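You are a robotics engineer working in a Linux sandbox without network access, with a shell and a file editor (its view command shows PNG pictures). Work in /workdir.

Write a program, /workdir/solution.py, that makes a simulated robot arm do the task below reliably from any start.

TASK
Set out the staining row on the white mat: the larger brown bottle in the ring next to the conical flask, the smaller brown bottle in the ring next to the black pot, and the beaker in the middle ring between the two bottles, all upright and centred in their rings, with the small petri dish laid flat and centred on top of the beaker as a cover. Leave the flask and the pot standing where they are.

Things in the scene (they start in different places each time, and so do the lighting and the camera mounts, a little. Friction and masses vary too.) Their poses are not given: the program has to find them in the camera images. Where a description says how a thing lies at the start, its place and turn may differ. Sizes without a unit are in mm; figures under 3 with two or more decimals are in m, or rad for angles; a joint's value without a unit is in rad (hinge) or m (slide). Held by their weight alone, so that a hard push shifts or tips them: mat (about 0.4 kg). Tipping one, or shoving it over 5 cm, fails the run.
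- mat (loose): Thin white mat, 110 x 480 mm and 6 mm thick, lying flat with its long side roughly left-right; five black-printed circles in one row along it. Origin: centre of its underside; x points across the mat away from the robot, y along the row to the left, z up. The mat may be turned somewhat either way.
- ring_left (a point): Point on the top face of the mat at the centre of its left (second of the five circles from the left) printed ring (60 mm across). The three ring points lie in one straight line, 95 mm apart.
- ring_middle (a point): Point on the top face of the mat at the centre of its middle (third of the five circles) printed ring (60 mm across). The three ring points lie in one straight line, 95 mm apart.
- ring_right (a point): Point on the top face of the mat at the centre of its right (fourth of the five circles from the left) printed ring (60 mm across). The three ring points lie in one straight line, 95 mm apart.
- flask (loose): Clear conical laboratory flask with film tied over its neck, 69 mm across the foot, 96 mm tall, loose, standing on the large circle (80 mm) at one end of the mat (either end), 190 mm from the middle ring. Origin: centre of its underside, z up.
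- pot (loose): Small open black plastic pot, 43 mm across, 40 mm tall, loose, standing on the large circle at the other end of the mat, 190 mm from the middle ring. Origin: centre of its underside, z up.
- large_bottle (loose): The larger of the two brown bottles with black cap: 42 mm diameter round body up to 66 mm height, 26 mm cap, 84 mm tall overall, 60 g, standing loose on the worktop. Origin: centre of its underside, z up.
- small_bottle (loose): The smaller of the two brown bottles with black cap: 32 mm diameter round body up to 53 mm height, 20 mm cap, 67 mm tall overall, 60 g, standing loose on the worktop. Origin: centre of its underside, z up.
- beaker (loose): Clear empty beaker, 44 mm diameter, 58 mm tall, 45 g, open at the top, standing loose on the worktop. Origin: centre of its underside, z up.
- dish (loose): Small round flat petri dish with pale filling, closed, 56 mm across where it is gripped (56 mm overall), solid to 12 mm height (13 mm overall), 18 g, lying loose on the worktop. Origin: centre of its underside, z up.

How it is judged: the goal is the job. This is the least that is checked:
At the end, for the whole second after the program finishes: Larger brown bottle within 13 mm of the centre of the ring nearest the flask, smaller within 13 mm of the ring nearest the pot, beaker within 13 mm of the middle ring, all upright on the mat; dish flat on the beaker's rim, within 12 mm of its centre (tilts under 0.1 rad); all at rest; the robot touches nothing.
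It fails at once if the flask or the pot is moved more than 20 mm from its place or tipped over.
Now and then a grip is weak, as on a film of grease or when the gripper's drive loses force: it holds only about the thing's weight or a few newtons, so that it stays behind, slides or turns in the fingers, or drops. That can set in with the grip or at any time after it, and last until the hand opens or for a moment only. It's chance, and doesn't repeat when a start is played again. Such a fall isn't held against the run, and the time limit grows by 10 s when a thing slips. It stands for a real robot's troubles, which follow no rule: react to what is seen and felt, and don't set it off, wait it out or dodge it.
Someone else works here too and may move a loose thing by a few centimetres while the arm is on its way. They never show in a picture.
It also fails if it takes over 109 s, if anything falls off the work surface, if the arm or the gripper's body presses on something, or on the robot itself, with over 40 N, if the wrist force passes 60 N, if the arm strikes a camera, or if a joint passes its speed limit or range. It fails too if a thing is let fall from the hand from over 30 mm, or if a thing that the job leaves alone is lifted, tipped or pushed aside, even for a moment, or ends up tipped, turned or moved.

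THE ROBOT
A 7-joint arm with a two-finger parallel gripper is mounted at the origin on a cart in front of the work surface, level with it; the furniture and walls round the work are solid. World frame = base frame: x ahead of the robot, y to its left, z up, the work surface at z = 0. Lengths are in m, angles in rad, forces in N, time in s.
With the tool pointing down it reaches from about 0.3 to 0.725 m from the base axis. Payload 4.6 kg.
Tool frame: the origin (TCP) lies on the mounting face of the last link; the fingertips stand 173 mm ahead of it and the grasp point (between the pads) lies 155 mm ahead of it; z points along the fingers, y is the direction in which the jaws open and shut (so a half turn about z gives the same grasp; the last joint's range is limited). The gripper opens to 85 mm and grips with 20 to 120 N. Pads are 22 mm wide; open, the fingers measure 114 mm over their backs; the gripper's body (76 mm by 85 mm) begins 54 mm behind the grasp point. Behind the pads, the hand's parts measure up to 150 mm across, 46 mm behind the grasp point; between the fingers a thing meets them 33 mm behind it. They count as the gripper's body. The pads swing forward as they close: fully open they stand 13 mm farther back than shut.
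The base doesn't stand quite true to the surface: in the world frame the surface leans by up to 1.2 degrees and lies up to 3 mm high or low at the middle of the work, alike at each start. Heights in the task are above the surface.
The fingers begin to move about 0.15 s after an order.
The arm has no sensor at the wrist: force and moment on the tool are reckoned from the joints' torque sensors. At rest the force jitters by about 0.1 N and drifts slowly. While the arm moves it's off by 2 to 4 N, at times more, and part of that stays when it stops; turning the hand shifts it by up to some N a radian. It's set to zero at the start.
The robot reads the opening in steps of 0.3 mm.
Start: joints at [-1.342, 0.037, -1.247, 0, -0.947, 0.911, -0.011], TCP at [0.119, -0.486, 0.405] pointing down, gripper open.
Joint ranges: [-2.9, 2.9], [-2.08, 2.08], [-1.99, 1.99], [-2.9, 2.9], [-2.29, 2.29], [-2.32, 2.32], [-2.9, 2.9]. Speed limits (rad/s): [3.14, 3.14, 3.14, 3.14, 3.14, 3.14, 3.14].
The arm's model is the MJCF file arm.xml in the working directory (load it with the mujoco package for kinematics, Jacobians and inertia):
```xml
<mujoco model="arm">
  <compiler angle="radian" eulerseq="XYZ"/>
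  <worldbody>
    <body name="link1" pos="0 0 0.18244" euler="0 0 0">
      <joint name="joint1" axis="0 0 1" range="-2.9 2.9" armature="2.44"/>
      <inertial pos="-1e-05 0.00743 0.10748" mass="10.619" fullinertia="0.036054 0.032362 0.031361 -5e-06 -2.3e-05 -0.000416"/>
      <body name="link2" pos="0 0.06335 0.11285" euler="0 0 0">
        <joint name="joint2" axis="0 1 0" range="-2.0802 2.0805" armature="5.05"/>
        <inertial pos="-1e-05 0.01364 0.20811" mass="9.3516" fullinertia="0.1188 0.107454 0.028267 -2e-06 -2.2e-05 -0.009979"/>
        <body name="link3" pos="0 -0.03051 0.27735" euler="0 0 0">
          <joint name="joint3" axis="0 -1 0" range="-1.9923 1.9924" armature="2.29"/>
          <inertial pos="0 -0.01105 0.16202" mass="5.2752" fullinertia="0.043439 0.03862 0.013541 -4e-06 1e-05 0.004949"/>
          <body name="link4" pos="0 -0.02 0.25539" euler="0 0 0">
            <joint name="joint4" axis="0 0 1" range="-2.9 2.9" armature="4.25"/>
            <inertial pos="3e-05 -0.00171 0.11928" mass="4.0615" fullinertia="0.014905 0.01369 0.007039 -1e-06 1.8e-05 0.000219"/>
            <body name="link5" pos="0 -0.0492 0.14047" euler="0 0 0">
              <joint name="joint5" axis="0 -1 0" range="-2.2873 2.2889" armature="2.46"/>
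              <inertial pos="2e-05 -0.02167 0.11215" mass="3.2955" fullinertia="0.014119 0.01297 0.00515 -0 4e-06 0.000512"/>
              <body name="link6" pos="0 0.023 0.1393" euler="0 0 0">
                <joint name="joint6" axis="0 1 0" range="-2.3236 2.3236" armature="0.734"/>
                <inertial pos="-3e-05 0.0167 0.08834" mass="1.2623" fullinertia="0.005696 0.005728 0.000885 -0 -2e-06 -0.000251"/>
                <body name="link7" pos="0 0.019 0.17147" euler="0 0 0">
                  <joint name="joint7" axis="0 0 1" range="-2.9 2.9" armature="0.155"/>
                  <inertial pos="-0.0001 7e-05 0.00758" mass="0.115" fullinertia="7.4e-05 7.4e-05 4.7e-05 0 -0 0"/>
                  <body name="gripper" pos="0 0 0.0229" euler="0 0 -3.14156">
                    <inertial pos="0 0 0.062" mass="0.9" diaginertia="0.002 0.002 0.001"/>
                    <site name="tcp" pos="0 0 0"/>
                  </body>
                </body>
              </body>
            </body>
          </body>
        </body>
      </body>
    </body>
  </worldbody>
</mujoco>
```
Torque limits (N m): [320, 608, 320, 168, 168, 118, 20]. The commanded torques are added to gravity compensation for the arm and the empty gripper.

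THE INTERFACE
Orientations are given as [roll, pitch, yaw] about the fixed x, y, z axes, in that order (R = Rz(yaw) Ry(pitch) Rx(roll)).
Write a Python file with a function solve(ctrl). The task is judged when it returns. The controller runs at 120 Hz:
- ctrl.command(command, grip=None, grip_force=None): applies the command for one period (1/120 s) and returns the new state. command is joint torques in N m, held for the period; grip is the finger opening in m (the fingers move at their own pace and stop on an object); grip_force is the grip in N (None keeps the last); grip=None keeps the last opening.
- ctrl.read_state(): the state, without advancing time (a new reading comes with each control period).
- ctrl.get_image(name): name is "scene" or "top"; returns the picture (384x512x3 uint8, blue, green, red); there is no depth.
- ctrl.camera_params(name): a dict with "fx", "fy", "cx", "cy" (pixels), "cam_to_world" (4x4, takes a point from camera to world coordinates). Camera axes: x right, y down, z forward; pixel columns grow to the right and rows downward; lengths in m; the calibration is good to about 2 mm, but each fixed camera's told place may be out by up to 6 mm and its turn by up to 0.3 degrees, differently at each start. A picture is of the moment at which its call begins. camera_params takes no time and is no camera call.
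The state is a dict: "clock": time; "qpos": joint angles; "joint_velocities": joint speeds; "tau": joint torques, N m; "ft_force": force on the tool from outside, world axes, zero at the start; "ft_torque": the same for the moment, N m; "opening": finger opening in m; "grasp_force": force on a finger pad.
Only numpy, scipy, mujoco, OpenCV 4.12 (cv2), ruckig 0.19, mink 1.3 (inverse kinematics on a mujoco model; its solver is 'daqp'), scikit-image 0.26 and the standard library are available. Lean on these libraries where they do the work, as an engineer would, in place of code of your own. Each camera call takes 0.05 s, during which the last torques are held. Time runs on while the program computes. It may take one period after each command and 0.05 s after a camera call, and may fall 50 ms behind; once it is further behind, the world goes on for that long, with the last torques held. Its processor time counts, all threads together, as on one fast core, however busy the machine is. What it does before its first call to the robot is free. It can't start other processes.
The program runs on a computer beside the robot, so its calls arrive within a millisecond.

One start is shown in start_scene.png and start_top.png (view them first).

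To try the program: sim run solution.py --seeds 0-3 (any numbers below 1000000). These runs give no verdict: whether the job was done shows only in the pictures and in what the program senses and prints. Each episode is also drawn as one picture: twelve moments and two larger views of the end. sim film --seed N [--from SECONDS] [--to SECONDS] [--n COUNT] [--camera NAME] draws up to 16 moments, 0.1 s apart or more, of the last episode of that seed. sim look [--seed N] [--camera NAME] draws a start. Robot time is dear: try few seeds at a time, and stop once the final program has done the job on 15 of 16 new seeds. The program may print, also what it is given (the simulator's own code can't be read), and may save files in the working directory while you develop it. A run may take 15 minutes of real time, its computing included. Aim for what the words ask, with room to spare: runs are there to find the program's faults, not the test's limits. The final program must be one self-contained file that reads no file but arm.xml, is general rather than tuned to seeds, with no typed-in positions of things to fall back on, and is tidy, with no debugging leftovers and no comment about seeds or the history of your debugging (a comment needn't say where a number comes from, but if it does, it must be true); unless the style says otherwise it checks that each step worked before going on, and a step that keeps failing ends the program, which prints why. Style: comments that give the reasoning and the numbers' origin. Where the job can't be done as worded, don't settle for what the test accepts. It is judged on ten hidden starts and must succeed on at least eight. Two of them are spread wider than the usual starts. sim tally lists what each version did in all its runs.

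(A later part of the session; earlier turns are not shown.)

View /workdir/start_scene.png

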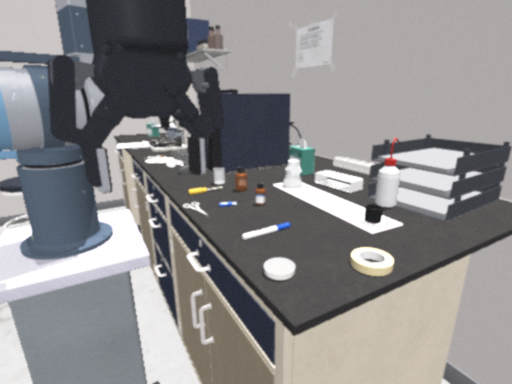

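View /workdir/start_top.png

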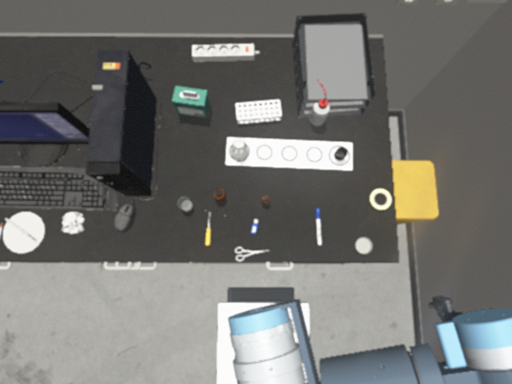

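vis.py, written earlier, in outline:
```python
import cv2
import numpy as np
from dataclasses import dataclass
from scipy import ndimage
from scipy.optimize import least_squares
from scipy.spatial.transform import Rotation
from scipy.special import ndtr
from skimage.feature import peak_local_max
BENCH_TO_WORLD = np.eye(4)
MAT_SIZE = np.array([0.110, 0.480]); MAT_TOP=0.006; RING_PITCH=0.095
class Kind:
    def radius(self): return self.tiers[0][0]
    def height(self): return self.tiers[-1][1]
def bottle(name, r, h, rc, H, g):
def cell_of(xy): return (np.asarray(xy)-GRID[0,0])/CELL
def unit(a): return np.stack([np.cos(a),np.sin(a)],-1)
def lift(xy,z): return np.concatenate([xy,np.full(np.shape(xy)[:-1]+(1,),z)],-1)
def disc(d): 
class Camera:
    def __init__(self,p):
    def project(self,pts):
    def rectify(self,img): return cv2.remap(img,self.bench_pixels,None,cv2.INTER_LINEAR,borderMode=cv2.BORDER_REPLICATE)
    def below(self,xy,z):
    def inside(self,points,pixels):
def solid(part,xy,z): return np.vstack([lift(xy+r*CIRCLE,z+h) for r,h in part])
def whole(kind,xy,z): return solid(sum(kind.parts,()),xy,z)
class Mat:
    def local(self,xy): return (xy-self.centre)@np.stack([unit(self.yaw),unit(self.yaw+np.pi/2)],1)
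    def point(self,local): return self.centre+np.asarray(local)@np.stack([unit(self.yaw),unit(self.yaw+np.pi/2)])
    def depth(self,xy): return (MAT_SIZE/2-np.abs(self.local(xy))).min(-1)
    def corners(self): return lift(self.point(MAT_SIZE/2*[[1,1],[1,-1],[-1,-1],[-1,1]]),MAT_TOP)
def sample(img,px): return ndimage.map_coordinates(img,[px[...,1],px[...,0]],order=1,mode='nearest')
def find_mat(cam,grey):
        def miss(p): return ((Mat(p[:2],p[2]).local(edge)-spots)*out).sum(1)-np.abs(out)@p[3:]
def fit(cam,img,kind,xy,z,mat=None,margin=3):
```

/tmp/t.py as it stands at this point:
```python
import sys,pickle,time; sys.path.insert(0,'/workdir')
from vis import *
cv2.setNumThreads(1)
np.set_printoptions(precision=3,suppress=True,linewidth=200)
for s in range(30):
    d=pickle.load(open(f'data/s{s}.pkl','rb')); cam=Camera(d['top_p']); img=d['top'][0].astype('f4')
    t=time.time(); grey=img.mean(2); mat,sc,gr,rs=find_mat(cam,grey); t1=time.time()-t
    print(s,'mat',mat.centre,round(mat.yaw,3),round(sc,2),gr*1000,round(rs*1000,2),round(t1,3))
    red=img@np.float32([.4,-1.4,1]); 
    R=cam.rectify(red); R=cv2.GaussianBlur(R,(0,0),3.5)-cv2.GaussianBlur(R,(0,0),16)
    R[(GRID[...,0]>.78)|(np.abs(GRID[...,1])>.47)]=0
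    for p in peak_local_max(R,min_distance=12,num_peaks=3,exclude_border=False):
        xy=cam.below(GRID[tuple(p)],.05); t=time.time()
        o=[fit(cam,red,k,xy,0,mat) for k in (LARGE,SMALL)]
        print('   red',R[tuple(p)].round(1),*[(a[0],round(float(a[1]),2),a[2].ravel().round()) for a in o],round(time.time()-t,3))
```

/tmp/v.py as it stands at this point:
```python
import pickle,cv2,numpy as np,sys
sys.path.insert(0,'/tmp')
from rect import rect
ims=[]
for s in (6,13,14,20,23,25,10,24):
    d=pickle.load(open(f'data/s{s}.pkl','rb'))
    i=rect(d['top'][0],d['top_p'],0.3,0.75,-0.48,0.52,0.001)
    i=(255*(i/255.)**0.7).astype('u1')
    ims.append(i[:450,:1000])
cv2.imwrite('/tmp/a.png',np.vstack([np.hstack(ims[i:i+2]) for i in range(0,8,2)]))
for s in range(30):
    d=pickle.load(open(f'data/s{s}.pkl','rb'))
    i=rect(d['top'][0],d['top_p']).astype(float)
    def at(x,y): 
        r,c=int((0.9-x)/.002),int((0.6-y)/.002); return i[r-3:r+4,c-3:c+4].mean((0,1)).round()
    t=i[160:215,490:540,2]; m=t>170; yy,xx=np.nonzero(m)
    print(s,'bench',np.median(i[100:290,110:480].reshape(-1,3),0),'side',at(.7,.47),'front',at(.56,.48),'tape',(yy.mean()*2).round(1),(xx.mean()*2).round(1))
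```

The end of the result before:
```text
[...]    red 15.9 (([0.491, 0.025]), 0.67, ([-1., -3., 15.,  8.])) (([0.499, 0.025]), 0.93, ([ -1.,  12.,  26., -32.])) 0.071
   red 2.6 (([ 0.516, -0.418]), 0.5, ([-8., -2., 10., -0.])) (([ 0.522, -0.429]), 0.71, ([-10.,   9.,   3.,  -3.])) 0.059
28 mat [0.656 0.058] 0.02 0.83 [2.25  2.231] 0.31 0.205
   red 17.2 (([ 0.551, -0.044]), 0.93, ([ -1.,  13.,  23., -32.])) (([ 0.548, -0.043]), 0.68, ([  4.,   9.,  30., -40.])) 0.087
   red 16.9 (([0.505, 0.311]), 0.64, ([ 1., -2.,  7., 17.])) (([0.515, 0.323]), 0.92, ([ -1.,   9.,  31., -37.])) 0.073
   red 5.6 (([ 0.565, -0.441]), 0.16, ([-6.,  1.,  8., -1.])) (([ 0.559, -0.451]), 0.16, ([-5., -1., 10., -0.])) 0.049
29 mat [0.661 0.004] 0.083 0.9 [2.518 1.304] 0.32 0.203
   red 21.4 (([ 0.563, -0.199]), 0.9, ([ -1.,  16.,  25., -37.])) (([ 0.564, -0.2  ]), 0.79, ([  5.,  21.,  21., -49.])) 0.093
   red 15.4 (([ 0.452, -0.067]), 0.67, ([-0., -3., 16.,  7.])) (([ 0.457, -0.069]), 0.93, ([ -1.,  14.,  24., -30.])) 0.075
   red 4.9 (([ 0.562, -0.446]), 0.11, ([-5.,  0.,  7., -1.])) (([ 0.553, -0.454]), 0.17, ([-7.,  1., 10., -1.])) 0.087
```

```bash
cd /workdir; python3 - <<'E'
s=open('vis.py').read()
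s=s[:s.index('BLUR=0.9')]+'''BLUR=0.9
def fit(cam,img,kind,xy,z,reach=0.012,margin=3):
    weight=None
    for span in (reach,0.003,0.001):
        pts=whole(kind,xy,z); px=cam.project(pts)
        lo=np.floor(px.min(0)-margin); hi=px.max(0)+margin+1
        pixels=np.mgrid[lo[0]:hi[0],lo[1]:hi[1]].reshape(2,-1).T
        pixels=pixels[cam.inside(pts,pixels)>-margin]
        A=np.column_stack([np.ones(len(pixels))]+[ndtr(cam.inside(solid(part,xy,z),pixels)/BLUR) for part in kind.parts])
        n=max(3,int(span/0.002))
        shifts=np.mgrid[-n:n+1,-n:n+1].reshape(2,-1).T*span/n
        mid=z+kind.height/2
        moved=cam.project(lift(xy+shifts,mid))-cam.project(lift(xy,mid))
        seen=cv2.remap(img,(pixels+moved[:,None]).astype('f4'),None,cv2.INTER_CUBIC,borderMode=cv2.BORDER_REPLICATE).T
        ridge=0.5*np.diag([0]+[1]*len(kind.parts))
        w=np.ones(len(pixels))
        if span!=reach:
            here=seen[:,len(shifts)//2]
            miss=A@np.linalg.solve(A.T@A+ridge,A.T@here)-here
            w=1/(1+(miss/(0.5*here.std()+1e-3))**2)
        coef=np.linalg.solve((A.T*w)@A+ridge,(A.T*w)@seen)
        miss=(A@coef-seen)**2
        spread=(seen-w@seen/w.sum())**2
        best=np.argmin(w@miss/(w@spread+1e-3))
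        xy=xy+shifts[best]
    cover=np.clip(A[:,1:].max(1),0,1)
    return xy,1-miss[:,best].sum()/(spread[:,best].sum()+1e-3),(cover@(A@coef[:,best]))/cover.sum()-coef[0,best]
'''
open('vis.py','w').write(s)
E
cat > /tmp/t.py <<'E'
import sys,pickle,time; sys.path.insert(0,'/workdir')
from vis import *
cv2.setNumThreads(1)
np.set_printoptions(precision=3,suppress=True,linewidth=200)
F=lambda a:'(%.3f %.3f) %.2f %4.0f |'%(*a[0],a[1],a[2])
tiles=[]
for s in range(30):
    d=pickle.load(open(f'data/s{s}.pkl','rb')); cam=Camera(d['top_p']); img=d['top'][0].astype('f4')
    grey=img.mean(2); mat,sc,gr,rs=find_mat(cam,grey); t=time.time()
    print(s)
    red=img@np.float32([.4,-1.4,1]); 
    R=cam.rectify(red); R=cv2.GaussianBlur(R,(0,0),3.5)-cv2.GaussianBlur(R,(0,0),16)
    out=(GRID[...,0]>.78)|(np.abs(GRID[...,1])>.47)
    R[out]=0
    for p in peak_local_max(R,min_distance=12,num_peaks=2,exclude_border=False):
        xy=cam.below(GRID[tuple(p)],.05)
        print('   red',*[F(fit(cam,red,k,xy,0,.016)) for k in (LARGE,SMALL)])
    PX=np.mgrid[:512,:384].T.reshape(-1,2)
    md=cam.inside(mat.corners(),PX).reshape(384,512)
    bench=cv2.medianBlur(np.where(md>-3,np.median(cam.rectify(grey)),grey).astype('u1'),41).astype('f4')
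    br=np.where(md>-2.5,0,np.clip(grey-bench,0,None)).astype('f4')
    B=cv2.morphologyEx(cam.rectify(br),cv2.MORPH_OPEN,disc(.028)); B=cv2.GaussianBlur(B,(0,0),4); B[out]=0;B[GRID[...,0]<.31]=0
    for p in peak_local_max(B,min_distance=12,num_peaks=5,threshold_abs=15,exclude_border=False):
        xy=GRID[tuple(p)]
        print('   br %3.0f'%B[tuple(p)],*[F(fit(cam,br,k,xy,0)) for k in (DISH,BEAKER)])
    white=np.percentile(grey[md>2],70)
    dk=np.where(md>2,np.clip(white-grey,0,None),0).astype('f4')
    ends=[fit(cam,dk,POT,mat.point([0,y]),MAT_TOP) for y in (-.19,.19)]
    k=int(ends[1][2]>ends[0][2]); side=1-2*k
    print('   pot',*[F((mat.local(e[0]),e[1],e[2])) for e in ends])
    fl=[fit(cam,np.minimum(dk,50),FLASK,mat.point([0,side*y]),MAT_TOP,.014) for y in np.arange(.19,0.03,-.028)]
    print('   flask',*[F((mat.local(e[0]),e[1],e[2])) for e in fl],round(time.time()-t,2))
    f=max(fl,key=lambda e:e[1]*(e[2]>0))
    c=cam.project(lift(f[0],.04)).astype(int); z=7
    tile=cv2.resize(d['top'][0][c[1]-20:c[1]+20,c[0]-22:c[0]+22],None,fx=z,fy=z,interpolation=cv2.INTER_CUBIC)
    for part in FLASK.parts:
        h=cv2.convexHull(((cam.project(solid(part,f[0],MAT_TOP))-c+[22.5,20.5])*z).astype('i4')); cv2.polylines(tile,[h],True,(0,0,255))
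    cv2.putText(tile,str(s),(5,20),0,.7,(0,200,0),2); tiles.append(tile)
cv2.imwrite('/tmp/a.png',np.vstack([np.hstack(tiles[i:i+6]) for i in range(0,30,6)]))
E
OMP_NUM_THREADS=1 python3 /tmp/t.py | sed 's/array//g'
```

View /tmp/a.png

```text
0
   red (0.544 -0.008) 0.93   17 | (0.545 -0.008) 0.76   11 |
   red (0.444 -0.330) 0.65   10 | (0.445 -0.329) 0.91   15 |
   br 170 (0.407 0.306) 0.94  141 | (0.404 0.300) 0.77  114 |
   br 103 (0.549 0.112) 0.77   81 | (0.544 0.110) 0.99   86 |
   br  46 (0.496 -0.429) 0.18   64 | (0.514 -0.418) 0.58  -30 |
   br  43 (0.549 -0.425) 0.19   71 | (0.559 -0.450) 0.50   35 |
   br  37 (0.330 0.074) 0.24   77 | (0.315 0.064) 0.32   48 |
   pot (-0.010 -0.196) 0.36   -9 | (0.001 0.188) 0.91  154 |
   flask (-0.000 -0.188) 0.21  -10 | (-0.010 -0.147) 0.20   17 | (0.001 -0.124) 0.64   20 | (-0.000 -0.121) 0.64   19 | (-0.002 -0.093) 0.24   16 | (0.011 -0.064) 0.09   -1 | 0.91
1
   red (0.536 -0.282) 0.93   16 | (0.537 -0.283) 0.76   11 |
   red (0.418 -0.021) 0.69   12 | (0.420 -0.022) 0.95   17 |
   br 167 (0.471 0.045) 0.95  139 | (0.467 0.045) 0.77  101 |
   br  98 (0.384 0.396) 0.70   75 | (0.382 0.390) 0.98   81 |
   br  38 (0.542 -0.415) 0.17   70 | (0.556 -0.436) 0.47   38 |
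   br  37 (0.491 -0.422) 0.19   67 | (0.507 -0.410) 0.59  -41 |
   br  27 (0.324 0.077) 0.24   68 | (0.308 0.069) 0.21   38 |
   pot (-0.011 -0.172) 0.26   42 | (-0.002 0.190) 0.92  149 |
   flask (0.006 -0.173) 0.61   26 | (0.006 -0.165) 0.80   30 | (-0.017 -0.138) 0.36   15 | (-0.021 -0.121) 0.36    8 | (-0.009 -0.073) 0.04    1 | (0.003 -0.041) 0.05    0 | 0.24
2
   red (0.453 -0.353) 0.73    9 | (0.463 -0.373) 0.94   16 |
   red (0.545 0.153) 0.91   14 | (0.547 0.154) 0.72   10 |
   br 161 (0.448 -0.065) 0.96  135 | (0.444 -0.063) 0.79  101 |
   br  90 (0.472 0.352) 0.68   65 | (0.468 0.348) 0.98   70 |
   br  41 (0.499 -0.427) 0.16   61 | (0.517 -0.417) 0.61  -44 |
   br  34 (0.556 -0.429) 0.16   58 | (0.562 -0.449) 0.50   35 |
   br  32 (0.328 0.079) 0.34   78 | (0.316 0.065) 0.28   38 |
   pot (-0.011 -0.199) 0.17  -14 | (0.000 0.188) 0.85  159 |
   flask (0.009 -0.172) 0.33   18 | (0.005 -0.151) 0.39   30 | (0.002 -0.122) 0.44   18 | (0.002 -0.121) 0.44   17 | (-0.002 -0.094) 0.18   16 | (0.007 -0.043) 0.08    1 | 0.37
3
   red (0.485 0.336) 0.91   13 | (0.486 0.338) 0.72   12 |
   red (0.456 0.153) 0.69    7 | (0.446 0.145) 0.93   14 |
   br 161 (0.343 -0.323) 0.96  140 | (0.341 -0.317) 0.82  122 |
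   br 105 (0.517 -0.078) 0.73   78 | (0.513 -0.077) 0.98   85 |
   br  39 (0.547 -0.429) 0.19   73 | (0.561 -0.452) 0.47   38 |
   br  35 (0.327 0.065) 0.22   81 | (0.313 0.058) 0.22   51 |
   pot (-0.013 -0.175) 0.28   20 | (-0.000 0.190) 0.92  141 |
   flask (-0.002 -0.188) 0.74   23 | (-0.001 -0.178) 0.58   33 | (-0.017 -0.146) 0.34    6 | (-0.001 -0.094) 0.26    6 | (-0.001 -0.092) 0.25    6 | (0.014 -0.043) 0.06    1 | 0.23
4
   red (0.442 -0.334) 0.92   17 | (0.444 -0.336) 0.76   15 |
   red (0.514 0.037) 0.64   11 | (0.521 0.037) 0.91   16 |
   br 151 (0.567 -0.026) 0.98  129 | (0.561 -0.025) 0.84  113 |
   br  71 (0.452 0.384) 0.68   53 | (0.450 0.378) 0.98   58 |
   br  33 (0.486 -0.429) 0.17   60 | (0.504 -0.415) 0.57  -48 |
   br  29 (0.537 -0.422) 0.17   66 | (0.551 -0.444) 0.45   36 |
   br  24 (0.319 0.083) 0.38   75 | (0.326 0.091) 0.49   56 |
   pot (-0.015 -0.204) 0.21   29 | (0.000 0.188) 0.92  150 |
   flask (-0.002 -0.188) 0.68   26 | (-0.004 -0.176) 0.46   34 | (0.015 -0.151) 0.20    7 | (-0.002 -0.094) 0.28    6 | (-0.002 -0.092) 0.27    6 | (0.004 -0.043) 0.07    1 | 0.35
5
   red (0.430 -0.017) 0.93   19 | (0.433 -0.018) 0.75   11 |
   red (0.429 0.389) 0.65    9 | (0.428 0.390) 0.93   14 |
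   br 146 (0.438 -0.263) 0.99  127 | (0.434 -0.257) 0.85  114 |
   br  69 (0.430 0.055) 0.72   53 | (0.427 0.055) 0.98   59 |
   br  32 (0.493 -0.433) 0.19   61 | (0.509 -0.417) 0.53  -49 |
   br  28 (0.546 -0.428) 0.18   60 | (0.558 -0.446) 0.45   34 |
   br  25 (0.320 0.074) 0.27   78 | (0.310 0.066) 0.30   41 |
   pot (0.000 -0.188) 0.93  142 | (-0.012 0.174) 0.43   32 |
   flask (-0.002 0.188) 0.78   26 | (-0.001 0.180) 0.59   29 | (-0.015 0.150) 0.31    9 | (-0.001 0.094) 0.29    6 | (-0.001 0.093) 0.29    6 | (0.008 0.042) 0.08    1 | 0.3
6
   red (0.561 -0.316) 0.94   13 | (0.561 -0.316) 0.78   11 |
   red (0.515 -0.024) 0.64    8 | (0.522 -0.025) 0.93   12 |
   br 142 (0.549 -0.165) 0.98  121 | (0.543 -0.162) 0.84  109 |
   br  69 (0.387 0.347) 0.70   53 | (0.384 0.342) 0.98   56 |
   br  31 (0.498 -0.435) 0.18   56 | (0.514 -0.421) 0.54  -48 |
   br  29 (0.551 -0.427) 0.19   61 | (0.563 -0.451) 0.48   35 |
   br  26 (0.322 0.080) 0.39   69 | (0.332 0.088) 0.46   47 |
   pot (-0.000 -0.190) 0.94  134 | (-0.014 0.203) 0.41   36 |
   flask (0.000 0.190) 0.70   22 | (-0.003 0.179) 0.47   30 | (0.017 0.147) 0.19    5 | (-0.002 0.094) 0.32    7 | (-0.003 0.094) 0.32    7 | (0.004 0.050) 0.10    2 | 0.31
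7
   red (0.460 -0.009) 0.94   17 | (0.462 -0.010) 0.76   10 |
   red (0.513 0.143) 0.65   10 | (0.522 0.146) 0.93   16 |
   br 129 (0.418 0.278) 0.97  110 | (0.416 0.272) 0.80   90 |
   br  72 (0.405 -0.391) 0.64   52 | (0.404 -0.384) 0.98   56 |
   br  37 (0.498 -0.433) 0.18   60 | (0.514 -0.418) 0.52  -39 |
   br  31 (0.549 -0.422) 0.18   71 | (0.563 -0.445) 0.47   39 |
   br  17 (0.326 0.080) 0.35   70 | (0.326 0.081) 0.35   74 |
   pot (-0.016 -0.189) 0.28   47 | (0.000 0.190) 0.93  157 |
   flask (-0.001 -0.182) 0.78   27 | (-0.003 -0.179) 0.72   30 | (0.013 -0.147) 0.17    6 | (-0.001 -0.096) 0.26    5 | (-0.002 -0.094) 0.27    6 | (0.000 -0.045) 0.08    1 | 0.2
8
   red (0.500 -0.008) 0.92   18 | (0.503 -0.008) 0.80   13 |
   red (0.551 -0.242) 0.78    8 | (0.541 -0.230) 0.93   13 |
   br 143 (0.378 0.281) 0.98  122 | (0.376 0.275) 0.83  101 |
   br  73 (0.451 0.142) 0.74   58 | (0.448 0.140) 0.94   61 |
   br  36 (0.323 0.073) 0.32   80 | (0.310 0.060) 0.36   47 |
   br  34 (0.547 -0.427) 0.18   65 | (0.559 -0.450) 0.47   36 |
   br  33 (0.493 -0.435) 0.18   61 | (0.510 -0.421) 0.54  -47 |
   pot (0.001 -0.190) 0.95  152 | (-0.015 0.202) 0.36   35 |
   flask (-0.002 0.188) 0.75   28 | (-0.002 0.179) 0.55   33 | (0.016 0.150) 0.18    5 | (-0.002 0.094) 0.29    7 | (-0.003 0.093) 0.29    7 | (0.006 0.043) 0.08    1 | 0.23
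9
   red (0.489 -0.042) 0.93   17 | (0.492 -0.042) 0.73   11 |
   red (0.505 -0.256) 0.79    8 | (0.492 -0.246) 0.92   13 |
   br 156 (0.428 0.368) 0.98  135 | (0.424 0.362) 0.81  122 |
   br  81 (0.522 0.030) 0.77   64 | (0.518 0.029) 0.99   68 |
   br  36 (0.502 -0.432) 0.18   62 | (0.516 -0.416) 0.54  -40 |
   br  33 (0.556 -0.424) 0.19   65 | (0.568 -0.444) 0.48   39 |
   br  30 (0.330 0.081) 0.43   92 | (0.318 0.068) 0.34   45 |
   pot (-0.000 -0.190) 0.91  156 | (-0.014 0.177) 0.31   43 |
   flask (-0.006 0.188) 0.81   28 | (-0.008 0.180) 0.58   31 | (0.013 0.151) 0.18    7 | (-0.002 0.094) 0.27    4 | (-0.004 0.092) 0.26    4 | (0.004 0.047) 0.07    1 | 0.36
10
   red (0.415 -0.361) 0.91   14 | (0.416 -0.363) 0.78   12 |
   red (0.500 -0.098) 0.63    8 | (0.511 -0.101) 0.90   13 |
   br 159 (0.522 0.361) 0.97  135 | (0.517 0.355) 0.81  124 |
   br  91 (0.447 0.110) 0.72   69 | (0.445 0.108) 0.97   77 |
   br  40 (0.546 -0.421) 0.19   70 | (0.558 -0.440) 0.46   39 |
   br  40 (0.493 -0.425) 0.18   62 | (0.510 -0.414) 0.56  -42 |
   br  23 (0.323 0.082) 0.37   80 | (0.331 0.090) 0.45   54 |
   pot (-0.018 -0.181) 0.25   26 | (0.001 0.190) 0.95  144 |
   flask (-0.004 -0.185) 0.76   25 | (-0.003 -0.180) 0.71   29 | (0.014 -0.145) 0.18    5 | (-0.002 -0.094) 0.28    6 | (-0.002 -0.094) 0.28    5 | (0.001 -0.048) 0.07    1 | 0.26
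11
   red (0.443 -0.351) 0.74   11 | (0.450 -0.368) 0.90   16 |
   red (0.544 0.093) 0.89   15 | (0.546 0.093) 0.66    8 |
   br 174 (0.333 0.356) 0.97  150 | (0.331 0.350) 0.80  131 |
   br 101 (0.516 -0.020) 0.75   77 | (0.512 -0.020) 0.98   83 |
   br  40 (0.488 -0.424) 0.13   62 | (0.506 -0.418) 0.58  -41 |
   br  20 (0.315 0.077) 0.36   83 | (0.303 0.067) 0.31   43 |
   pot (-0.001 -0.191) 0.92  170 | (-0.011 0.199) 0.26  -13 |
   flask (0.002 0.172) 0.24   11 | (0.003 0.152) 0.61   25 | (0.000 0.148) 0.59   28 | (-0.016 0.120) 0.29   33 | (-0.016 0.093) 0.21   10 | (0.004 0.051) 0.06    1 | 0.22
12
   red (0.347 -0.275) 0.93   15 | (0.347 -0.279) 0.67   12 |
   red (0.506 0.060) 0.60    9 | (0.508 0.061) 0.92   13 |
   br 163 (0.515 0.322) 0.98  140 | (0.510 0.316) 0.80  127 |
   br  82 (0.568 -0.057) 0.76   65 | (0.563 -0.057) 0.99   68 |
   br  36 (0.494 -0.426) 0.18   67 | (0.510 -0.414) 0.56  -47 |
   br  36 (0.546 -0.423) 0.17   68 | (0.558 -0.441) 0.47   40 |
   br  31 (0.324 0.076) 0.25   80 | (0.313 0.068) 0.29   50 |
   pot (-0.002 -0.174) 0.41   40 | (-0.000 0.190) 0.93  158 |
   flask (-0.002 -0.188) 0.79   27 | (-0.006 -0.180) 0.50   34 | (0.012 -0.149) 0.20    6 | (-0.004 -0.095) 0.25    4 | (-0.003 -0.093) 0.25    4 | (0.004 -0.046) 0.06    1 | 0.24
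13
   red (0.492 -0.067) 0.93   14 | (0.495 -0.068) 0.73    8 |
   red (0.561 0.024) 0.61    6 | (0.571 0.024) 0.91   10 |
   br 152 (0.415 0.283) 0.96  128 | (0.411 0.277) 0.80  106 |
   br  88 (0.549 -0.261) 0.70   66 | (0.545 -0.257) 0.98   71 |
   br  35 (0.328 0.079) 0.33   77 | (0.316 0.065) 0.27   47 |
   br  33 (0.499 -0.429) 0.17   58 | (0.516 -0.417) 0.59  -45 |
   br  32 (0.550 -0.425) 0.17   65 | (0.562 -0.449) 0.50   33 |
   pot (-0.015 -0.180) 0.41   38 | (0.000 0.190) 0.94  146 |
   flask (0.003 -0.181) 0.80   26 | (0.002 -0.180) 0.78   27 | (0.011 -0.148) 0.15    6 | (-0.004 -0.094) 0.22    2 | (-0.003 -0.093) 0.21    2 | (0.013 -0.045) 0.06    1 | 0.23
14
   red (0.343 0.363) 0.91   17 | (0.343 0.364) 0.73   14 |
   red (0.452 0.000) 0.68   12 | (0.459 0.000) 0.92   17 |
   br 163 (0.470 -0.312) 0.96  138 | (0.466 -0.305) 0.76  123 |
   br  98 (0.444 -0.094) 0.74   75 | (0.441 -0.092) 0.99   83 |
   br  43 (0.547 -0.419) 0.19   70 | (0.559 -0.441) 0.49   37 |
   br  41 (0.496 -0.422) 0.19   65 | (0.511 -0.412) 0.57  -35 |
   br  17 (0.772 -0.486) 0.09   53 | (0.794 -0.473) 0.31   42 |
   pot (0.001 -0.188) 0.94  154 | (0.004 0.195) 0.33  -27 |
   flask (-0.002 0.190) 0.47   13 | (-0.016 0.155) 0.38    9 | (-0.014 0.150) 0.32    8 | (-0.001 0.094) 0.26    4 | (-0.001 0.094) 0.27    5 | (0.004 0.047) 0.10    1 | 0.28
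15
   red (0.448 0.275) 0.91   14 | (0.448 0.276) 0.76   14 |
   red (0.364 -0.296) 0.60    8 | (0.363 -0.295) 0.93   12 |
   br 139 (0.428 -0.056) 0.98  121 | (0.424 -0.055) 0.84   94 |
   br  59 (0.479 0.102) 0.69   44 | (0.475 0.100) 0.97   49 |
   br  25 (0.495 -0.428) 0.18   57 | (0.511 -0.415) 0.54  -47 |
   br  23 (0.548 -0.421) 0.17   58 | (0.561 -0.439) 0.46   36 |
   br  23 (0.322 0.079) 0.32   73 | (0.310 0.069) 0.28   36 |
   pot (0.001 -0.190) 0.95  136 | (-0.013 0.203) 0.54   42 |
   flask (-0.004 0.190) 0.62   26 | (-0.002 0.178) 0.40   27 | (0.016 0.142) 0.15    2 | (-0.002 0.096) 0.31    7 | (-0.002 0.094) 0.32    7 | (0.004 0.046) 0.10    1 | 0.28
16
   red (0.529 0.209) 0.91   17 | (0.532 0.212) 0.75   15 |
   red (0.569 -0.314) 0.80    8 | (0.557 -0.304) 0.93   13 |
   br 137 (0.461 -0.075) 0.97  117 | (0.457 -0.073) 0.81   92 |
   br  73 (0.405 0.274) 0.74   57 | (0.403 0.270) 0.97   62 |
   br  35 (0.320 0.070) 0.34   83 | (0.308 0.061) 0.34   45 |
   br  32 (0.546 -0.432) 0.20   71 | (0.559 -0.447) 0.45   41 |
   br  32 (0.492 -0.442) 0.19   63 | (0.508 -0.424) 0.54  -47 |
   pot (-0.015 -0.174) 0.47   54 | (-0.000 0.191) 0.93  159 |
   flask (-0.004 -0.188) 0.78   26 | (-0.004 -0.180) 0.60   29 | (0.013 -0.149) 0.21    8 | (-0.002 -0.094) 0.27    5 | (-0.002 -0.092) 0.27    5 | (-0.000 -0.048) 0.08    1 | 0.23
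17
   red (0.400 0.327) 0.93   13 | (0.400 0.329) 0.71   11 |
   red (0.396 -0.291) 0.61    7 | (0.397 -0.290) 0.93   12 |
   br 145 (0.542 -0.243) 0.98  124 | (0.537 -0.237) 0.82  113 |
   br  74 (0.479 0.120) 0.73   55 | (0.476 0.118) 0.98   61 |
   br  27 (0.320 0.082) 0.33   71 | (0.324 0.084) 0.34   65 |
   br  27 (0.542 -0.423) 0.18   58 | (0.552 -0.447) 0.49   32 |
   br  27 (0.489 -0.422) 0.14   56 | (0.507 -0.415) 0.56  -47 |
   pot (0.000 -0.190) 0.93  141 | (-0.017 0.176) 0.42   52 |
   flask (0.002 0.172) 0.77   29 | (0.001 0.170) 0.79   30 | (-0.014 0.151) 0.24   26 | (-0.002 0.094) 0.25    5 | (-0.002 0.093) 0.25    5 | (0.010 0.051) 0.09    1 | 0.21
18
   red (0.353 0.351) 0.92   16 | (0.354 0.353) 0.77   11 |
   red (0.410 0.084) 0.67   12 | (0.415 0.085) 0.95   17 |
   br 162 (0.451 -0.032) 0.95  134 | (0.446 -0.032) 0.77   99 |
   br  97 (0.348 -0.346) 0.71   74 | (0.347 -0.340) 0.98   80 |
   br  42 (0.496 -0.419) 0.19   65 | (0.512 -0.410) 0.57  -36 |
   br  40 (0.548 -0.417) 0.17   68 | (0.561 -0.437) 0.48   38 |
   br  29 (0.323 0.087) 0.41   90 | (0.335 0.097) 0.39   49 |
   pot (-0.000 -0.190) 0.92  145 | (0.007 0.175) 0.35   42 |
   flask (-0.002 0.186) 0.73   25 | (-0.001 0.178) 0.60   32 | (-0.017 0.147) 0.35    6 | (-0.001 0.094) 0.25    5 | (-0.001 0.092) 0.26    5 | (0.013 0.046) 0.08    1 | 0.29
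19
   red (0.530 -0.100) 0.91   16 | (0.532 -0.101) 0.78   12 |
   red (0.499 0.118) 0.66    8 | (0.510 0.122) 0.91   13 |
   br 160 (0.455 -0.278) 0.97  137 | (0.451 -0.272) 0.81  120 |
   br  81 (0.365 0.364) 0.68   60 | (0.363 0.358) 0.98   65 |
   br  38 (0.498 -0.422) 0.20   63 | (0.515 -0.409) 0.56  -45 |
   br  36 (0.552 -0.418) 0.19   67 | (0.562 -0.442) 0.51   35 |
   br  30 (0.324 0.088) 0.37   77 | (0.332 0.093) 0.42   51 |
   pot (0.001 -0.188) 0.93  154 | (-0.015 0.206) 0.35   35 |
   flask (-0.004 0.190) 0.73   21 | (-0.004 0.178) 0.47   27 | (0.014 0.150) 0.23    8 | (-0.002 0.094) 0.27    6 | (-0.002 0.093) 0.27    6 | (0.008 0.047) 0.07    1 | 0.23
20
   red (0.431 -0.142) 0.85   13 | (0.433 -0.145) 0.58    7 |
   red (0.491 -0.318) 0.64    6 | (0.500 -0.329) 0.80    8 |
   br 168 (0.420 0.364) 0.92  139 | (0.418 0.357) 0.80  115 |
   br  94 (0.422 0.038) 0.81   81 | (0.419 0.039) 0.97   87 |
   br  31 (0.545 -0.432) 0.19   61 | (0.559 -0.455) 0.46   33 |
   br  23 (0.367 0.182) 0.27   23 | (0.362 0.176) 0.50   21 |
   pot (-0.000 -0.187) 0.85  153 | (-0.001 0.178) 0.38  -17 |
   flask (-0.018 0.202) 0.37   19 | (-0.005 0.175) 0.15    4 | (0.019 0.130) 0.09    1 | (-0.001 0.095) 0.28    7 | (-0.002 0.094) 0.29    8 | (0.015 0.048) 0.08    1 | 0.22
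21
   red (0.483 0.268) 0.91   12 | (0.483 0.268) 0.76   11 |
   red (0.469 0.077) 0.62    8 | (0.475 0.079) 0.91   12 |
   br 157 (0.360 -0.304) 0.97  135 | (0.358 -0.297) 0.80  115 |
   br  72 (0.507 -0.015) 0.71   53 | (0.504 -0.015) 0.99   60 |
   br  37 (0.552 -0.421) 0.19   72 | (0.566 -0.440) 0.45   42 |
   br  33 (0.500 -0.430) 0.16   63 | (0.516 -0.414) 0.54  -46 |
   br  25 (0.329 0.086) 0.35   74 | (0.339 0.100) 0.44   45 |
   pot (0.000 -0.190) 0.90  136 | (-0.012 0.208) 0.39   50 |
   flask (-0.004 0.193) 0.75   26 | (-0.004 0.181) 0.51   26 | (0.016 0.147) 0.13    3 | (-0.001 0.096) 0.24    3 | (-0.002 0.094) 0.25    3 | (0.006 0.054) 0.06    0 | 0.26
22
   red (0.454 0.357) 0.92   17 | (0.454 0.359) 0.77   14 |
   red (0.567 -0.318) 0.78    8 | (0.555 -0.308) 0.92   14 |
   br 136 (0.539 0.123) 0.97  114 | (0.534 0.121) 0.82   96 |
   br  70 (0.430 -0.137) 0.75   56 | (0.428 -0.135) 0.99   60 |
   br  36 (0.493 -0.431) 0.17   62 | (0.509 -0.421) 0.57  -46 |
   br  31 (0.546 -0.429) 0.17   64 | (0.558 -0.451) 0.48   36 |
   br  28 (0.322 0.080) 0.34   72 | (0.329 0.088) 0.48   55 |
   pot (0.000 -0.192) 0.94  157 | (-0.016 0.176) 0.26   36 |
   flask (0.001 0.172) 0.78   29 | (0.002 0.170) 0.80   29 | (0.006 0.150) 0.29   19 | (-0.003 0.092) 0.22    5 | (-0.002 0.092) 0.23    5 | (0.004 0.046) 0.09    1 | 0.24
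23
   red (0.495 0.010) 0.87   17 | (0.498 0.009) 0.67   10 |
   red (0.380 0.367) 0.69   10 | (0.384 0.375) 0.92   13 |
   br 151 (0.506 -0.105) 0.96  128 | (0.501 -0.101) 0.81  104 |
   br  90 (0.515 -0.349) 0.74   78 | (0.511 -0.344) 0.96   84 |
   br  35 (0.495 -0.439) 0.22   59 | (0.485 -0.423) 0.39   52 |
   br  33 (0.542 -0.418) 0.19   63 | (0.559 -0.445) 0.44   37 |
   br  25 (0.325 0.074) 0.31   57 | (0.313 0.058) 0.34   34 |
   pot (0.000 -0.180) 0.17  -21 | (0.000 0.188) 0.89  142 |
   flask (-0.016 -0.201) 0.58   34 | (-0.003 -0.177) 0.32   12 | (0.017 -0.130) 0.10    1 | (-0.001 -0.096) 0.33   12 | (-0.003 -0.094) 0.33   12 | (0.008 -0.047) 0.11    3 | 0.23
24
   red (0.478 -0.306) 0.68   10 | (0.485 -0.317) 0.94   15 |
   red (0.511 -0.054) 0.93   14 | (0.513 -0.054) 0.71   10 |
   br 127 (0.425 0.308) 0.98  111 | (0.421 0.302) 0.83   97 |
   br  61 (0.429 0.057) 0.71   47 | (0.426 0.056) 0.98   53 |
   br  32 (0.490 -0.423) 0.17   60 | (0.506 -0.409) 0.52  -48 |
   br  24 (0.747 -0.486) 0.11   56 | (0.732 -0.468) 0.36   26 |
   br  23 (0.543 -0.415) 0.16   62 | (0.546 -0.421) 0.34   51 |
   pot (-0.012 -0.174) 0.22   54 | (-0.002 0.190) 0.92  138 |
   flask (-0.003 -0.170) 0.65   26 | (-0.003 -0.165) 0.79   29 | (-0.017 -0.144) 0.27   25 | (-0.004 -0.090) 0.17    5 | (-0.003 -0.089) 0.17    5 | (0.008 -0.047) 0.09    1 | 0.24
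25
   red (0.472 -0.140) 0.93   13 | (0.474 -0.143) 0.68    7 |
   red (0.478 0.047) 0.68    9 | (0.483 0.048) 0.93   12 |
   br 148 (0.539 0.205) 0.97  128 | (0.533 0.202) 0.83  113 |
   br  85 (0.509 -0.327) 0.71   66 | (0.505 -0.323) 0.97   68 |
   br  34 (0.491 -0.427) 0.18   61 | (0.509 -0.418) 0.53  -40 |
   br  31 (0.545 -0.428) 0.19   60 | (0.556 -0.446) 0.46   34 |
   br  22 (0.319 0.071) 0.24   62 | (0.308 0.061) 0.30   43 |
   pot (-0.011 -0.200) 0.25  -22 | (-0.001 0.188) 0.92  136 |
   flask (-0.017 -0.175) 0.21   18 | (-0.015 -0.156) 0.60   32 | (-0.005 -0.150) 0.59   19 | (0.014 -0.118) 0.39   13 | (-0.005 -0.083) 0.38   17 | (-0.011 -0.068) 0.27    0 | 0.26
26
   red (0.481 0.349) 0.70    8 | (0.492 0.363) 0.93   14 |
   red (0.522 -0.152) 0.90   13 | (0.523 -0.153) 0.74   12 |
   br 153 (0.558 -0.286) 0.98  132 | (0.552 -0.281) 0.81  121 |
   br  79 (0.517 0.169) 0.73   59 | (0.513 0.165) 0.98   65 |
   br  33 (0.488 -0.425) 0.19   60 | (0.503 -0.414) 0.58  -44 |
   br  31 (0.541 -0.423) 0.17   60 | (0.549 -0.447) 0.50   33 |
   br  26 (0.317 0.084) 0.37   79 | (0.326 0.100) 0.43   42 |
   pot (0.001 -0.190) 0.94  149 | (-0.011 0.206) 0.43   30 |
   flask (-0.001 0.188) 0.69   22 | (-0.002 0.181) 0.48   23 | (0.014 0.148) 0.21    6 | (-0.002 0.094) 0.26    4 | (-0.002 0.094) 0.26    4 | (0.008 0.049) 0.09    1 | 0.22
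27
   red (0.458 -0.363) 0.93   15 | (0.459 -0.365) 0.77   12 |
   red (0.491 0.025) 0.68   11 | (0.499 0.025) 0.92   16 |
   br 149 (0.426 0.013) 0.96  125 | (0.422 0.013) 0.79   89 |
   br  80 (0.335 0.399) 0.68   62 | (0.334 0.393) 0.98   67 |
   br  38 (0.498 -0.435) 0.17   61 | (0.516 -0.421) 0.53  -44 |
   br  33 (0.550 -0.422) 0.17   72 | (0.566 -0.445) 0.45   41 |
   br  26 (0.328 0.071) 0.29   77 | (0.316 0.059) 0.28   48 |
   pot (-0.008 -0.197) 0.31   -7 | (-0.001 0.191) 0.93  163 |
   flask (-0.000 -0.190) 0.22   -7 | (0.009 -0.144) 0.07    1 | (0.018 -0.143) 0.09    1 | (0.001 -0.089) 0.27   19 | (0.002 -0.065) 0.76   28 | (0.000 -0.065) 0.76   28 | 0.44
28
   red (0.551 -0.044) 0.93   16 | (0.554 -0.044) 0.76   10 |
   red (0.525 0.334) 0.79    8 | (0.515 0.324) 0.92   14 |
   br 154 (0.442 0.063) 0.96  130 | (0.437 0.063) 0.80   98 |
   br  83 (0.546 -0.232) 0.72   64 | (0.541 -0.229) 0.99   68 |
   br  38 (0.549 -0.420) 0.18   71 | (0.559 -0.444) 0.50   35 |
   br  36 (0.495 -0.425) 0.19   65 | (0.512 -0.411) 0.55  -43 |
   br  36 (0.323 0.079) 0.28   84 | (0.310 0.073) 0.32   47 |
   pot (-0.015 -0.201) 0.29   53 | (-0.000 0.190) 0.91  157 |
   flask (-0.004 -0.188) 0.77   25 | (-0.006 -0.178) 0.48   34 | (0.015 -0.150) 0.19    6 | (-0.003 -0.094) 0.26    4 | (-0.002 -0.093) 0.26    4 | (0.008 -0.046) 0.09    1 | 0.25
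29
   red (0.563 -0.199) 0.91   17 | (0.565 -0.200) 0.78   14 |
   red (0.452 -0.067) 0.68   11 | (0.458 -0.069) 0.93   17 |
   br 167 (0.448 0.261) 0.96  142 | (0.445 0.256) 0.80  117 |
   br  95 (0.442 0.015) 0.78   72 | (0.440 0.015) 0.98   81 |
   br  37 (0.546 -0.421) 0.20   68 | (0.559 -0.441) 0.46   38 |
   br  35 (0.495 -0.425) 0.18   65 | (0.510 -0.414) 0.58  -45 |
   br  31 (0.320 0.082) 0.38   80 | (0.326 0.084) 0.41   70 |
   pot (-0.016 -0.201) 0.32   30 | (0.001 0.190) 0.92  151 |
   flask (-0.002 -0.188) 0.78   25 | (-0.001 -0.180) 0.62   28 | (-0.019 -0.148) 0.22    9 | (-0.001 -0.094) 0.23    3 | (-0.003 -0.092) 0.22    3 | (0.010 -0.045) 0.06    1 | 0.28
```

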